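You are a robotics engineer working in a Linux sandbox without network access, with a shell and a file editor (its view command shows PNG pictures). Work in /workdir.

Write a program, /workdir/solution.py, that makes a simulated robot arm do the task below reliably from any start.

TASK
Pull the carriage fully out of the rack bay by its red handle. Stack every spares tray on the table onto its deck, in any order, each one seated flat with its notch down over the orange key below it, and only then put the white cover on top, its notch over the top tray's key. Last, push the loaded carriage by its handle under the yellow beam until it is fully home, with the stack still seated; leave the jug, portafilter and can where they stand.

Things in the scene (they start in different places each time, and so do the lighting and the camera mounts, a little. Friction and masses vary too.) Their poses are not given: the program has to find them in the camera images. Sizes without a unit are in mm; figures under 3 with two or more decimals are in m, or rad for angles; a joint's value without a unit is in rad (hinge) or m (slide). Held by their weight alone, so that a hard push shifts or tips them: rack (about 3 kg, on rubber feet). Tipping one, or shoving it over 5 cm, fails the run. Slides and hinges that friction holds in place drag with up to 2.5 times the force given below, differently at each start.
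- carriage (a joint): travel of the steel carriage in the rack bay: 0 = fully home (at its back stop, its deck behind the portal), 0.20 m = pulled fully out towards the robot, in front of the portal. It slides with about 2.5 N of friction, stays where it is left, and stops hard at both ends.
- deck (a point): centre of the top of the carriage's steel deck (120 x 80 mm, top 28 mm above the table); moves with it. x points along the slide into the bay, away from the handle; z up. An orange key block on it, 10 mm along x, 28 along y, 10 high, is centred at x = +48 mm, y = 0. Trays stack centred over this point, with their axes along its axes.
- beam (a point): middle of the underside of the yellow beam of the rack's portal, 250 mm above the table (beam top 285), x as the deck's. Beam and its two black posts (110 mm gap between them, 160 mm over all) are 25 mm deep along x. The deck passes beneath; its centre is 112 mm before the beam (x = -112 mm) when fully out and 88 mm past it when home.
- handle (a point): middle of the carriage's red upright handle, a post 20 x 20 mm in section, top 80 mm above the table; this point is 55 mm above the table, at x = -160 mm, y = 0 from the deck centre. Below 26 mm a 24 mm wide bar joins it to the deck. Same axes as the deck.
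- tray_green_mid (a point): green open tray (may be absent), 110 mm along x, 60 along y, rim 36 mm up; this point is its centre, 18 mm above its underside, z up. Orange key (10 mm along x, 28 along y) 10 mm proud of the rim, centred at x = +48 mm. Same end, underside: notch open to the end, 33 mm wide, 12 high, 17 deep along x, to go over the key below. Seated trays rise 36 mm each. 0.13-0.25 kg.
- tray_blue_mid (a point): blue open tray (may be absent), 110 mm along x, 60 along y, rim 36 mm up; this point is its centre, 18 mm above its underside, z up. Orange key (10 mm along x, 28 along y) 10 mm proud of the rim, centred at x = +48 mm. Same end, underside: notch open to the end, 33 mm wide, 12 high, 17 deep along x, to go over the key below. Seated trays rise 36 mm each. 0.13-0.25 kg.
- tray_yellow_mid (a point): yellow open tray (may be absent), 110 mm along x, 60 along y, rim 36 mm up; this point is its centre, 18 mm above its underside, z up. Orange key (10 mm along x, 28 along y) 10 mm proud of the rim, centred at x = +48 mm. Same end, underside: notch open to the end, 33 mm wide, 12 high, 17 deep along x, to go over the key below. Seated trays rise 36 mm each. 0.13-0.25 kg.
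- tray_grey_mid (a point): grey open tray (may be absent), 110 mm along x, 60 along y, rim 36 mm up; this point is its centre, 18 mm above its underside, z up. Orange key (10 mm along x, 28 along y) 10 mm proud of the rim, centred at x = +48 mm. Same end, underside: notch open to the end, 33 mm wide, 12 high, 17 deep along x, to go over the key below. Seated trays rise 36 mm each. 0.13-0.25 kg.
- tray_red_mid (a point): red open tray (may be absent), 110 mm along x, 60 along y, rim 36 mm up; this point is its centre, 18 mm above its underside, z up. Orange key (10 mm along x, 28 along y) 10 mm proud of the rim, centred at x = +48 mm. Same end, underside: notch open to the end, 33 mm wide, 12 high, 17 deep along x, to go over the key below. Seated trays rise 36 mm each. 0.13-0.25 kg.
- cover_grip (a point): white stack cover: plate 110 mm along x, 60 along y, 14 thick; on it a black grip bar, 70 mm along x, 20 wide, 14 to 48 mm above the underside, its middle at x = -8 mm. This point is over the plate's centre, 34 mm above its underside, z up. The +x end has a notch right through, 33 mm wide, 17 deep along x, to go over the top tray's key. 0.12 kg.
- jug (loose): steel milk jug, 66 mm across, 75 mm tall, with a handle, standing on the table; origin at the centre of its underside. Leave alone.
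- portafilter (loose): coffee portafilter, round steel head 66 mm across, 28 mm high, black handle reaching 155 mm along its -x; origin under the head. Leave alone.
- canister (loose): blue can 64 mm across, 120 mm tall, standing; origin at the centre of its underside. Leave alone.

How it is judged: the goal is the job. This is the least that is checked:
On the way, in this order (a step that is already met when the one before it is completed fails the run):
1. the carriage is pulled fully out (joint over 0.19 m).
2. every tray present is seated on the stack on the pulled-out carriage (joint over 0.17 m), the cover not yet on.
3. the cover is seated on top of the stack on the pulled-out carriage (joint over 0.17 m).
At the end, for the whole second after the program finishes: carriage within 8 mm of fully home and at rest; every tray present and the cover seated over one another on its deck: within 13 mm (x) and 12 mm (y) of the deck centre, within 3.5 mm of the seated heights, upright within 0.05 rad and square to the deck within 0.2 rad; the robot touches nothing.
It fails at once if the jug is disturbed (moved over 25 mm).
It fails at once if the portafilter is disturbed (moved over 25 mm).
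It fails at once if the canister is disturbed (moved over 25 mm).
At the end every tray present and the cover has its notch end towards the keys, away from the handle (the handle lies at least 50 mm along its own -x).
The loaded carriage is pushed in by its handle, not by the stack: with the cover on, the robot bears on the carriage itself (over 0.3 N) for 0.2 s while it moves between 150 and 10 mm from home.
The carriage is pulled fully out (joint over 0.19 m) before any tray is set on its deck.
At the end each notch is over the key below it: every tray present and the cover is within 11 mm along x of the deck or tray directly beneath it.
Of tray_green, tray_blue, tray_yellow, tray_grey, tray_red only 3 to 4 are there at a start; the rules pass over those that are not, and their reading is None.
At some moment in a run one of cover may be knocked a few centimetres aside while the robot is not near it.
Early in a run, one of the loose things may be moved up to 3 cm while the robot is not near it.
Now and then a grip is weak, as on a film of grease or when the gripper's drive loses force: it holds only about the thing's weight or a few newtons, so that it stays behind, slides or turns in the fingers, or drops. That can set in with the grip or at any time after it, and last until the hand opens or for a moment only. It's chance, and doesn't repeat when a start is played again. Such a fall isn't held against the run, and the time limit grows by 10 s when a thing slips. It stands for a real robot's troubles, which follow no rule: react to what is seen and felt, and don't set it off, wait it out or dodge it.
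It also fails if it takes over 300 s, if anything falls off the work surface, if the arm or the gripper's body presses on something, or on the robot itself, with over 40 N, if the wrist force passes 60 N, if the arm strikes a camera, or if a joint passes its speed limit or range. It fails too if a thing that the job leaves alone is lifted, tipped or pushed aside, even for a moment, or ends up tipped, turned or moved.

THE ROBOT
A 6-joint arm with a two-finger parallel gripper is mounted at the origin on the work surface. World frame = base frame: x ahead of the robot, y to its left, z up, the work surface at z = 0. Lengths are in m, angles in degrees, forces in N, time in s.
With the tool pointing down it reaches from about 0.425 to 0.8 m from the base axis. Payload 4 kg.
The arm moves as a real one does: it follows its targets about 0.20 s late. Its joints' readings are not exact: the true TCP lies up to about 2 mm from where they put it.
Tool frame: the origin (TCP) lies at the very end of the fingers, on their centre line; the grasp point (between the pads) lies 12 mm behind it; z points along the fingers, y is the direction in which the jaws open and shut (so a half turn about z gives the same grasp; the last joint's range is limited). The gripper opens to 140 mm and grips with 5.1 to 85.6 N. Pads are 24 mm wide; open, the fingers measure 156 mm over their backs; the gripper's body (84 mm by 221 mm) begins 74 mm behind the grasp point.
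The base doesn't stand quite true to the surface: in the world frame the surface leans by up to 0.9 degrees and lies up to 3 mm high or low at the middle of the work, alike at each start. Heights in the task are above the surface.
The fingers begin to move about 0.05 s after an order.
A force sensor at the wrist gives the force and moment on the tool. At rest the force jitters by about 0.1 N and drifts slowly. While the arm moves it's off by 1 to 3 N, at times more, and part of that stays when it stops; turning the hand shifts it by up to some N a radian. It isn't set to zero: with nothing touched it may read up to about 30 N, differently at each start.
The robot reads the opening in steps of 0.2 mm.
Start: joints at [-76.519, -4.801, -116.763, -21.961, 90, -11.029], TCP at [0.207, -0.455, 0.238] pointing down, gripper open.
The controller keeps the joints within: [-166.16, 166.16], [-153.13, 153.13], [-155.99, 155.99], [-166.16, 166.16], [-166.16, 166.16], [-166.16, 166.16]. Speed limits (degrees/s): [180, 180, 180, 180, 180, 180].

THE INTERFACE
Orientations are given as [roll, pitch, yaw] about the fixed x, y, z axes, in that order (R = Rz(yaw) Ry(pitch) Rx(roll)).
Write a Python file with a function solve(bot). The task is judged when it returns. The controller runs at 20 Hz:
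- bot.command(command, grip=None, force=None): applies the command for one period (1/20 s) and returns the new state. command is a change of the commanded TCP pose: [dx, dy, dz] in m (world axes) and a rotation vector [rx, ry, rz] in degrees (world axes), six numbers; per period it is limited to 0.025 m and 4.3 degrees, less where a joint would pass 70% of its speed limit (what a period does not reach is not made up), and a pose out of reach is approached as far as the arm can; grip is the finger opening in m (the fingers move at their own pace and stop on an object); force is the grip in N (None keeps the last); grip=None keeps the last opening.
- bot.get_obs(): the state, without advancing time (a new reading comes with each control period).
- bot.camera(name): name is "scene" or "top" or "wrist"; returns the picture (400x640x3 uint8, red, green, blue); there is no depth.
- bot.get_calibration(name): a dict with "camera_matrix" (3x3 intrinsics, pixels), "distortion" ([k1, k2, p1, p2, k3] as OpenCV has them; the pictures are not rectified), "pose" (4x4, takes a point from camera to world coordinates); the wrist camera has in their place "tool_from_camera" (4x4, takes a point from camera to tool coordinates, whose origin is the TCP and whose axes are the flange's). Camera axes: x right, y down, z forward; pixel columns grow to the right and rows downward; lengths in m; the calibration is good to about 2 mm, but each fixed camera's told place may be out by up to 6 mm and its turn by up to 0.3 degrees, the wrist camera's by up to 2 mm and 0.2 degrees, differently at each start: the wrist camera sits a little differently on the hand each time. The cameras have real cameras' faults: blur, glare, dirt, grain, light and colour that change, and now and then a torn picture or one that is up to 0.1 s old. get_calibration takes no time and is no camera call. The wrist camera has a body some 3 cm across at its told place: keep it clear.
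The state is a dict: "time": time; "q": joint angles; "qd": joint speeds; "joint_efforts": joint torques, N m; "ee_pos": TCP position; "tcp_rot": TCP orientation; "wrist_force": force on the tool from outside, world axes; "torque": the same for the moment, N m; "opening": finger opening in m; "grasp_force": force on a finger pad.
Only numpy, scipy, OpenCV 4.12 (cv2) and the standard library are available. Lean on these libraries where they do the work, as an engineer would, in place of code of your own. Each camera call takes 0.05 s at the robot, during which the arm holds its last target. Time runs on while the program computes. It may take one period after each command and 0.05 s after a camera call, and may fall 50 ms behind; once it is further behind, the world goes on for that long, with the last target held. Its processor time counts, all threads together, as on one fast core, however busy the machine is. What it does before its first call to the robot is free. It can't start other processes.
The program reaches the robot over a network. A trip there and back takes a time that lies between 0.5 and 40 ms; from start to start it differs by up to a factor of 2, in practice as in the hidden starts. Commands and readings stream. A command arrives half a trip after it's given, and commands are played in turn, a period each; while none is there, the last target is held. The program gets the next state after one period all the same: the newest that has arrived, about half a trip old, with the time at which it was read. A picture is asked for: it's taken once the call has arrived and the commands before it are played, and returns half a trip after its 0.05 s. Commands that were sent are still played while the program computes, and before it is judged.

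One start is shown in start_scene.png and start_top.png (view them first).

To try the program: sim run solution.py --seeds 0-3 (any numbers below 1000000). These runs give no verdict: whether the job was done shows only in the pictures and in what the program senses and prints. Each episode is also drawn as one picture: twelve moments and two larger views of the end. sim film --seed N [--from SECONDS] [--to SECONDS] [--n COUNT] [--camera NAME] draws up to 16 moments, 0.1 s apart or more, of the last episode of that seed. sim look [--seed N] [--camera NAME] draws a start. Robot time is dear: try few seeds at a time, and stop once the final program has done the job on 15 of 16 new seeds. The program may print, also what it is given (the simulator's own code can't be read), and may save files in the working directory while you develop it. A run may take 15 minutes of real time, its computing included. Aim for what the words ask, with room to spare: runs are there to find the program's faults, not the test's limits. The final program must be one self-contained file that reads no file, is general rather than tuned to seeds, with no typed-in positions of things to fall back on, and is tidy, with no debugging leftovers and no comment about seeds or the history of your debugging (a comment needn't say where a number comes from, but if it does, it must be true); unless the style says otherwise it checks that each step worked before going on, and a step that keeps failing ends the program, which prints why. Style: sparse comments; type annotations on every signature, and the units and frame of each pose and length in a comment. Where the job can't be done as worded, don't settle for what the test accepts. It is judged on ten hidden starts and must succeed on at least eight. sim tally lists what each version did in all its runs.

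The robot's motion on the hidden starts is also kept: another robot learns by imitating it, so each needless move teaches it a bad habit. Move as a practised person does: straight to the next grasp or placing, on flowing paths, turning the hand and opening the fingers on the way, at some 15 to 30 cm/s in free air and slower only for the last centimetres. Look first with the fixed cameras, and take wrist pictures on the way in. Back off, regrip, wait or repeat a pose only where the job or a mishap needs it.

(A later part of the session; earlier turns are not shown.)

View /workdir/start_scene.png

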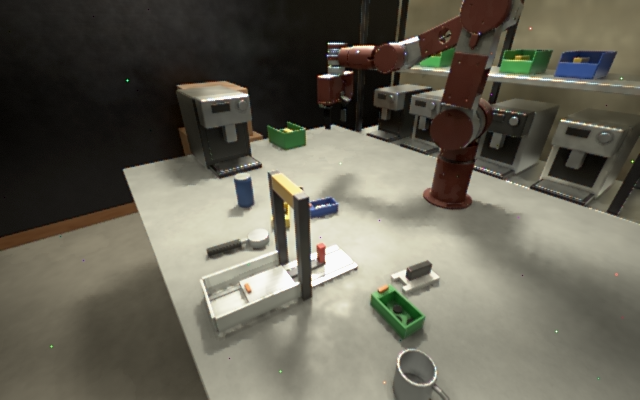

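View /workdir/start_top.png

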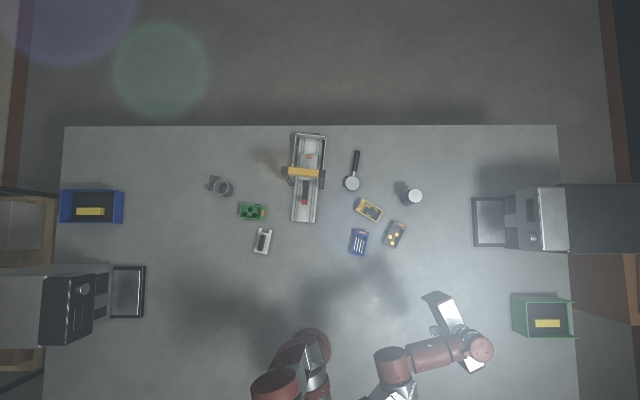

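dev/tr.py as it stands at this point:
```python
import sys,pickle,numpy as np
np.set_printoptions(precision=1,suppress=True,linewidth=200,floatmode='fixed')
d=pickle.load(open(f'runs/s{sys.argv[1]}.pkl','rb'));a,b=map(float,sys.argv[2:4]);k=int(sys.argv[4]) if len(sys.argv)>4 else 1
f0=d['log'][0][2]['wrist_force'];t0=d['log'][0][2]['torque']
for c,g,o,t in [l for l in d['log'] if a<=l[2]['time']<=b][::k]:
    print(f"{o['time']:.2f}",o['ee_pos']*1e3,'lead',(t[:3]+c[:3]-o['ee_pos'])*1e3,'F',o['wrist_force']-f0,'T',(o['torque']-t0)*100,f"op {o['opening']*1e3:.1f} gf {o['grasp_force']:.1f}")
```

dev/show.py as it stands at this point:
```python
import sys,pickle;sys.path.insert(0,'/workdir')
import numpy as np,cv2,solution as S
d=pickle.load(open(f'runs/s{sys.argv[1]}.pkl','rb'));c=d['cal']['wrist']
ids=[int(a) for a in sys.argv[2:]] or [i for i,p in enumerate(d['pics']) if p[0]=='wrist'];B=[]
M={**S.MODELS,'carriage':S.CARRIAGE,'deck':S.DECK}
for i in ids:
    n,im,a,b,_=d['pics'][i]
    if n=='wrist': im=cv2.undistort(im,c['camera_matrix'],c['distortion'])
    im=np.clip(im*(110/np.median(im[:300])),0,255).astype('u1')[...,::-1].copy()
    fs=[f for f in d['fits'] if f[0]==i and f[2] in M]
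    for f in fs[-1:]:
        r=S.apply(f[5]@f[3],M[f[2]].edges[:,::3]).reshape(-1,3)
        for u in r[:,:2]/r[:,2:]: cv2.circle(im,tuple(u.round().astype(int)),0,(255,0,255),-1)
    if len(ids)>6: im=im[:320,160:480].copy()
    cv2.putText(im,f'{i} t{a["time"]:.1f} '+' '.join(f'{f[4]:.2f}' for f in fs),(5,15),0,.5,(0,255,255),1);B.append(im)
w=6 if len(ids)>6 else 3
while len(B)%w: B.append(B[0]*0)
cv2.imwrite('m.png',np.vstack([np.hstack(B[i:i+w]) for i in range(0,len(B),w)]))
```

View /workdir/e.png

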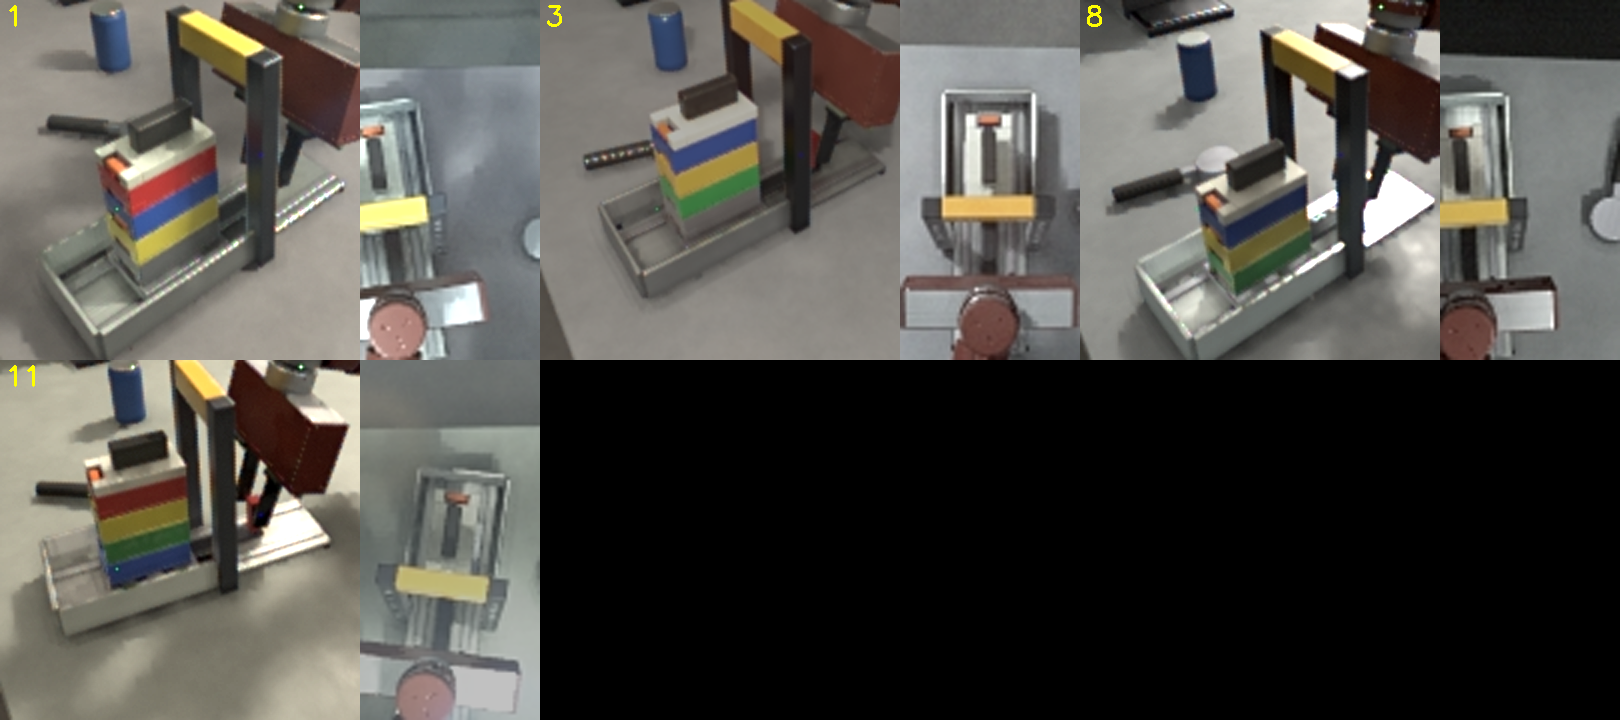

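```bash
cd /workdir; awk '$1>27 && $1<35' runs/s3.txt | cut -c1-170; python3 dev/tr.py 3 27.7 28.8; awk '$1>16.5 && $1<19 || $1>35 && $1<41' runs/s8.txt | cut -c1-170;  python3 dev/tr.py 8 17.1 18.2; python3 dev/show.py 8
```

View /workdir/m.png

```text
 28.05 pick ['blue'] -> True
 28.05 travel [] -> 28
 28.50     pic22 refine ['blue'] [0.72] (-1.1 0.2 -36.0 | r-0.1 p1.1 y-0.04) 0.012s
 28.50 see_held ['blue'] -> (-1.1 0.2 -36.0 | r-0.1 p1.1 y-0.04)
 28.50 lower ['blue'] -> (-1.1 0.2 -36.0 | r-0.1 p1.1 y-0.04), None seat (587.6 -14.6 137.8 | r0.0 p0.0 y1.56) hand (471.3 -200.1 52.9 | r0.1 p0.2 y-15.17)
 28.50 PRINT the blue one has moved in the fingers
 28.50 travel [] -> 13
 28.63 PRINT the blue one has slipped out of the fingers
 28.83 fetch ['blue'] -> None
 28.83 travel [] -> 13
 29.63     pic23 search ['blue'] [0.87] (467.2 -203.5 0.0 | r0.0 p0.0 y-16.30) 0.068s
 29.63     pic23 tumble ['blue'] [0.88] (465.6 -203.5 -2.9 | r1.0 p1.0 y-16.37) 0.084s
 29.63     pic23 refine ['blue'] [0.88] (467.2 -204.5 1.6 | r-1.5 p-0.2 y-15.76) 0.016s
 29.63     pic23 refine ['blue'] [0.88] (467.0 -204.5 1.3 | r-1.6 p-0.0 y-15.80) 0.008s
 29.63     pic23 search ['blue'] [0.23] (467.2 -225.5 137.8 | r0.0 p0.0 y81.60) 0.064s
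 29.63     pic23 tumble ['blue'] [0.41] (479.4 -233.4 161.0 | r-54.3 p30.8 y45.54) 0.087s
 29.63     pic23 refine ['blue'] [0.80] (466.7 -228.7 133.8 | r-4.5 p1.9 y79.72) 0.008s
 29.63     pic23 refine ['blue'] [0.78] (480.7 -235.1 157.4 | r-60.9 p26.1 y41.78) 0.012s
 29.63     pic23 search ['blue'] [0.37] (483.2 -191.5 68.9 | r0.0 p0.0 y-20.40) 0.060s
 29.63     pic23 tumble ['blue'] [0.86] (472.1 -203.9 11.8 | r-0.8 p-3.7 y-14.94) 0.084s
 29.63     pic23 refine ['blue'] [0.67] (475.1 -195.2 27.5 | r7.0 p-1.8 y-15.82) 0.012s
 29.63     pic23 refine ['blue'] [0.88] (468.1 -204.2 2.7 | r-1.0 p-0.9 y-15.60) 0.012s
 29.63     pic23 search ['blue'] [0.74] (472.2 -201.5 30.0 | r0.0 p0.0 y-15.00) 0.064s
 29.63     pic23 tumble ['blue'] [0.88] (465.4 -204.5 -2.6 | r-0.9 p1.1 y-15.94) 0.084s
 29.63     pic23 refine ['blue'] [0.84] (468.6 -203.9 3.6 | r-0.5 p-1.2 y-15.52) 0.012s
 29.63     pic23 refine ['blue'] [0.88] (466.9 -204.6 1.3 | r-1.8 p0.0 y-15.82) 0.012s
 29.63 see_astray ['blue'] -> (468.1 -204.2 2.7 | r-1.0 p-0.9 y-15.60)
 29.63 locate ['blue'] -> None
 29.63 travel [] -> 12
 33.53 pick ['blue'] -> True
 33.53 travel [] -> 27
 33.98     pic24 refine ['blue'] [0.84] (-1.6 0.1 -11.7 | r-0.1 p0.4 y-0.47) 0.012s
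 33.98 see_held ['blue'] -> (-1.6 0.1 -11.7 | r-0.1 p0.4 y-0.47)
 34.97     pic25 refine ['blue'] [0.84] (-1.9 0.1 -11.9 | r-0.2 p0.8 y-0.48) 0.008s
 34.97 see_held ['blue'] -> (-1.9 0.1 -11.9 | r-0.2 p0.8 y-0.48)
27.70 [ 467.4 -210.2   17.0] lead [-1.8  0.3 -5.0] F [ 0.1 -0.5 -0.2] T [ 3.4 -1.2 -2.4] op 87.9 gf 0.0
27.75 [ 467.4 -210.2   15.8] lead [-1.7  0.4 -3.8] F [-0.2 -0.0 -0.2] T [ 4.1  0.3 -2.7] op 87.9 gf 0.0
27.80 [ 467.4 -210.3   15.2] lead [-1.8  0.5 -3.2] F [-0.1  0.0 -0.0] T [ 3.3 -0.0 -2.7] op 87.9 gf 0.0
27.85 [ 467.5 -210.4   14.8] lead [-1.8  0.6 -2.8] F [ 0.0 -0.1  0.0] T [ 3.3 -0.7 -2.4] op 86.4 gf 0.0
27.90 [ 467.4 -210.5   14.5] lead [-1.7  0.6 -2.5] F [ 0.0  0.1 -0.2] T [ 3.1 -0.1 -2.8] op 78.9 gf 0.0
27.95 [ 467.4 -210.5   14.2] lead [-1.7  0.7 -2.2] F [ 0.0 -0.0 -0.0] T [ 2.9  0.1 -2.9] op 69.1 gf 0.0
28.00 [ 467.2 -210.6   14.0] lead [-1.5  0.7 -2.0] F [-0.7  0.4  2.4] T [ 4.5 21.2 -3.9] op 59.9 gf 30.3
28.05 [ 467.2 -210.6   14.0] lead [-1.6  0.7 -2.0] F [-1.3  0.9  3.8] T [13.5 34.0 -5.4] op 59.9 gf 30.0
28.10 [ 467.2 -210.6   14.0] lead [-1.6  0.8 -1.4] F [-1.5  1.0  5.0] T [19.6 41.0 -3.4] op 59.9 gf 30.0
28.15 [ 467.3 -210.6   14.0] lead [-1.6  0.8  1.0] F [-1.4  1.0  5.9] T [20.7 40.1 -3.0] op 59.9 gf 30.0
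28.20 [ 467.2 -210.6   13.9] lead [-1.5  0.8  6.4] F [ 0.7 -0.5  1.9] T [-14.1  -8.1  -0.8] op 59.9 gf 16.9
28.25 [ 466.4 -210.3   13.4] lead [-0.5  0.8 15.1] F [ 0.5 -1.1 -0.4] T [-20.9  -5.2  -1.1] op 59.9 gf 6.1
28.30 [ 465.2 -209.6   13.6] lead [ 1.5  1.3 24.8] F [-0.2 -0.4 -1.8] T [-11.7  -1.7  -2.0] op 59.9 gf 5.4
28.35 [ 464.4 -209.0   16.0] lead [ 4.2  3.8 33.0] F [-0.6 -0.0 -1.9] T [-8.0  5.1 -2.9] op 59.9 gf 5.3
28.40 [ 464.5 -208.9   21.3] lead [ 7.6  9.1 38.3] F [-0.2 -0.2 -1.7] T [-3.5  4.6 -2.9] op 59.9 gf 5.3
28.45 [ 465.2 -208.7   28.6] lead [11.7 16.7 41.5] F [-0.2 -1.1 -1.5] T [-20.7   7.9  -2.3] op 59.9 gf 5.3
28.50 [ 466.5 -207.2   37.2] lead [16.6 24.7 43.6] F [-2.0 -2.8 -0.7] T [-36.2  22.6  -2.1] op 56.1 gf 0.0
28.63 [ 475.8 -194.7   62.9] lead [12.2 20.2 25.7] F [-0.1  0.6  0.3] T [ 8.3 -2.3 -2.7] op 6.5 gf 0.0
28.68 [ 479.8 -190.4   71.1] lead [10.8 20.0 21.5] F [1.0 1.1 1.9] T [  9.1 -11.5  -2.2] op 2.3 gf 0.0
28.73 [ 481.4 -186.6   76.0] lead [10.0 17.4 17.8] F [-0.4 -1.3  0.1] T [-7.4  4.4 -3.0] op 2.9 gf 0.0
28.78 [ 483.6 -181.3   80.5] lead [ 7.6 11.7 13.2] F [-0.2  0.6  0.4] T [ 7.3  1.9 -3.1] op 10.4 gf 0.0
 17.47 pick ['yellow'] -> True
 17.47 travel [] -> 35
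 17.92     pic12 refine ['yellow'] [0.67] (0.3 -0.5 -27.8 | r0.1 p-3.0 y-0.14) 0.012s
 17.92 see_held ['yellow'] -> (0.3 -0.5 -27.8 | r0.1 p-3.0 y-0.14)
 17.92 lower ['yellow'] -> (0.3 -0.5 -27.8 | r0.1 p-3.0 y-0.14), None seat (594.4 30.3 64.0 | r0.0 p0.0 y5.13) hand (495.7 349.8 52.7 | r-0.0 p0.0 y-49.63)
 17.92 PRINT the yellow one has moved in the fingers
 17.92 travel [] -> 16
 18.06 PRINT the yellow one has slipped out of the fingers
 18.31 fetch ['yellow'] -> None
 18.31 travel [] -> 13
 35.22     pic24 refine ['cover'] [0.72] (-0.2 0.0 -22.3 | r-0.0 p1.2 y-0.53) 0.011s
 35.22 see_held ['cover'] -> (-0.2 0.0 -22.3 | r-0.0 p1.2 y-0.53)
 36.16     pic25 refine ['cover'] [0.60] (0.0 -0.1 -22.0 | r0.2 p1.0 y-0.64) 0.012s
 36.16 see_held ['cover'] -> (0.0 -0.1 -22.0 | r0.2 p1.0 y-0.64)
 37.31 lower ['cover'] -> (0.0 -0.1 -22.0 | r0.2 p1.0 y-0.64), 0.0012 seat (594.4 30.3 136.2 | r0.0 p0.0 y5.13) hand (595.8 30.3 159.4 | r-0.0 p-0.2 y5.14)
 37.36     pic26 search ['can'] [0.80] (671.6 -421.4 0.0 | r0.0 p0.0 y-65.30) 0.009s
 37.36 look_around [] -> None
 37.51     pic27 search ['cover'] [0.50] (596.4 32.3 136.2 | r0.0 p0.0 y2.43) 0.007s
 37.51     pic27 refine ['cover'] [0.48] (597.0 33.0 138.6 | r2.7 p0.3 y2.06) 0.012s
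 37.51     pic27 refine ['cover'] [0.43] (596.7 31.9 141.9 | r1.2 p1.8 y3.00) 0.008s
 37.51 see_at [] -> None
 37.51     pic28 search ['cover'] [0.53] (596.4 32.3 136.2 | r0.0 p0.0 y2.43) 0.007s
 37.51     pic28 refine ['cover'] [0.48] (596.3 30.9 140.8 | r0.2 p1.5 y3.98) 0.008s
 37.51     pic28 refine ['cover'] [0.48] (596.3 31.7 140.5 | r1.0 p1.4 y3.25) 0.011s
 37.51 see_at [] -> None
 37.51     pic29 search ['cover'] [0.53] (596.4 31.3 136.2 | r0.0 p0.0 y2.43) 0.008s
 37.51     pic29 refine ['cover'] [0.35] (596.6 31.0 141.8 | r0.4 p1.6 y3.84) 0.008s
 37.51     pic29 refine ['cover'] [0.35] (596.6 31.2 141.8 | r0.6 p1.6 y3.60) 0.008s
 37.51 see_at [] -> None
 37.51 PRINT the cover one does not look seated
 37.51 unstack ['cover'] -> None
 37.51 stack_held ['cover'] -> None
 37.51 fetch ['cover'] -> None
 37.51 travel [] -> 20
 38.93     pic30 search ['cover'] [0.50] (592.4 -31.7 0.0 | r0.0 p0.0 y1.30) 0.059s
 38.93     pic30 tumble ['cover'] [0.53] (581.0 -37.4 -41.1 | r-1.5 p19.0 y1.30) 0.092s
 38.93     pic30 refine ['cover'] [0.39] (594.2 -37.6 -7.7 | r-8.4 p6.0 y4.99) 0.012s
 38.93     pic30 refine ['cover'] [0.42] (578.2 -41.4 -59.0 | r-3.0 p10.5 y5.05) 0.008s
 38.93     pic30 search ['cover'] [0.55] (569.4 29.3 68.1 | r0.0 p0.0 y-174.70) 0.063s
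 38.93     pic30 tumble ['cover'] [0.65] (585.2 29.9 128.1 | r1.6 p20.0 y-174.47) 0.087s
 38.93     pic30 refine ['cover'] [0.26] (577.3 33.0 95.8 | r-5.0 p3.7 y-176.25) 0.008s
 38.93     pic30 refine ['cover'] [0.29] (591.3 30.8 144.8 | r-0.3 p21.3 y-173.31) 0.012s
 38.93     pic30 search ['cover'] [0.67] (596.4 30.3 136.2 | r0.0 p0.0 y4.00) 0.060s
 38.93     pic30 tumble ['cover'] [0.70] (602.9 31.2 159.9 | r0.0 p-13.5 y4.00) 0.084s
 38.93     pic30 refine ['cover'] [0.66] (595.9 29.6 136.1 | r-0.8 p0.9 y4.70) 0.008s
 38.93     pic30 refine ['cover'] [0.32] (606.7 32.6 176.9 | r-0.1 p-17.7 y3.14) 0.008s
 38.93     pic30 search ['cover'] [0.47] (565.4 29.3 30.0 | r0.0 p0.0 y-174.60) 0.056s
 38.93     pic30 tumble ['cover'] [0.59] (572.9 27.9 88.5 | r4.5 p-0.1 y-175.19) 0.083s
 38.93     pic30 refine ['cover'] [0.24] (572.2 31.6 31.5 | r-8.0 p8.1 y-174.64) 0.012s
 38.93     pic30 refine ['cover'] [0.39] (585.5 31.3 116.5 | r-2.3 p7.9 y-175.94) 0.008s
 38.93 see_astray ['cover'] -> (595.9 29.6 136.1 | r-0.8 p0.9 y4.70)
 38.93 locate ['cover'] -> None
 38.93 fetch ['cover'] -> None
 38.93 load [] -> None
 38.93 travel [] -> 23
17.12 [483.4 385.5  15.1] lead [-0.0  0.7 -3.1] F [ 0.0  0.3 -0.4] T [ 2.0  3.3 -1.1] op 87.9 gf 0.0
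17.17 [483.9 385.7  14.4] lead [-0.4  0.5 -2.4] F [0.1 0.2 0.0] T [ 1.8  2.3 -0.7] op 87.9 gf 0.0
17.22 [484.2 386.1  14.2] lead [-0.8  0.1 -2.2] F [0.3 0.2 0.3] T [ 2.8  1.9 -0.6] op 87.7 gf 0.0
17.27 [484.4 386.3  14.0] lead [-1.0 -0.1 -2.0] F [0.1 0.2 0.3] T [ 3.6  2.0 -0.1] op 81.8 gf 0.0
17.32 [484.4 386.3  13.8] lead [-1.0 -0.1 -1.8] F [0.2 0.1 0.0] T [3.2 2.2 0.0] op 72.6 gf 0.0
17.37 [484.2 386.4  13.5] lead [-0.8 -0.2 -1.5] F [-0.3  0.2 -0.6] T [ 3.6  9.0 -1.0] op 62.0 gf 0.0
17.42 [484.3 386.4  13.5] lead [-0.9 -0.2 -1.5] F [ 0.3  0.2 -0.3] T [0.8 5.3 0.0] op 59.9 gf 30.0
17.47 [484.4 386.5  13.5] lead [-0.9 -0.3 -1.5] F [-0.7 -0.6  1.9] T [-16.1  30.6  -1.0] op 59.9 gf 30.0
17.52 [484.4 386.5  13.5] lead [-0.9 -0.6 -0.9] F [-1.0 -0.7  2.9] T [-22.0  37.8  -0.2] op 59.9 gf 30.0
17.57 [484.4 386.5  13.5] lead [-0.5 -2.2  1.5] F [-1.0 -0.8  3.6] T [-24.7  42.8  -0.6] op 59.9 gf 30.0
17.62 [484.4 386.6  13.3] lead [ 0.7 -5.8  6.9] F [0.7 0.4 0.8] T [ 5.7 -7.1  0.3] op 59.9 gf 9.5
17.67 [484.3 386.5  13.2] lead [  2.9 -12.1  15.2] F [0.6 0.6 0.3] T [ 7.5 -4.6 -0.5] op 59.9 gf 4.7
17.72 [483.6 385.9  13.4] lead [  6.3 -20.6  25.0] F [ 0.3  1.3 -1.0] T [13.9 -0.3 -0.7] op 59.9 gf 4.3
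17.77 [483.0 383.9  15.0] lead [ 10.4 -29.8  33.9] F [-0.1  2.1 -2.1] T [17.0  6.4 -1.2] op 59.9 gf 4.3
17.82 [483.6 380.2  19.2] lead [ 13.7 -38.5  40.3] F [-0.5  1.9 -2.8] T [18.0  7.4 -1.2] op 59.9 gf 4.3
17.87 [485.8 374.9  26.1] lead [ 15.5 -45.8  43.9] F [-1.0  2.7 -2.1] T [19.4  3.6 -1.9] op 59.9 gf 4.3
17.92 [488.8 367.6  34.7] lead [ 16.4 -51.3  45.8] F [-0.5  1.2 -1.4] T [16.4  1.9 -0.6] op 57.8 gf 0.0
18.06 [500.0 339.0  62.9] lead [  8.2 -32.2  25.6] F [ 1.0 -1.3  0.8] T [-12.4   5.0   0.0] op 6.1 gf 0.0
18.11 [504.3 330.7  71.7] lead [  5.5 -28.7  20.5] F [ 1.9 -2.0  2.9] T [-15.5  -8.2  -1.0] op 2.1 gf 0.0
18.16 [505.8 324.9  77.1] lead [  4.4 -24.3  16.1] F [1.4 0.0 1.0] T [ 5.7  0.2 -1.3] op 1.2 gf 0.0
```

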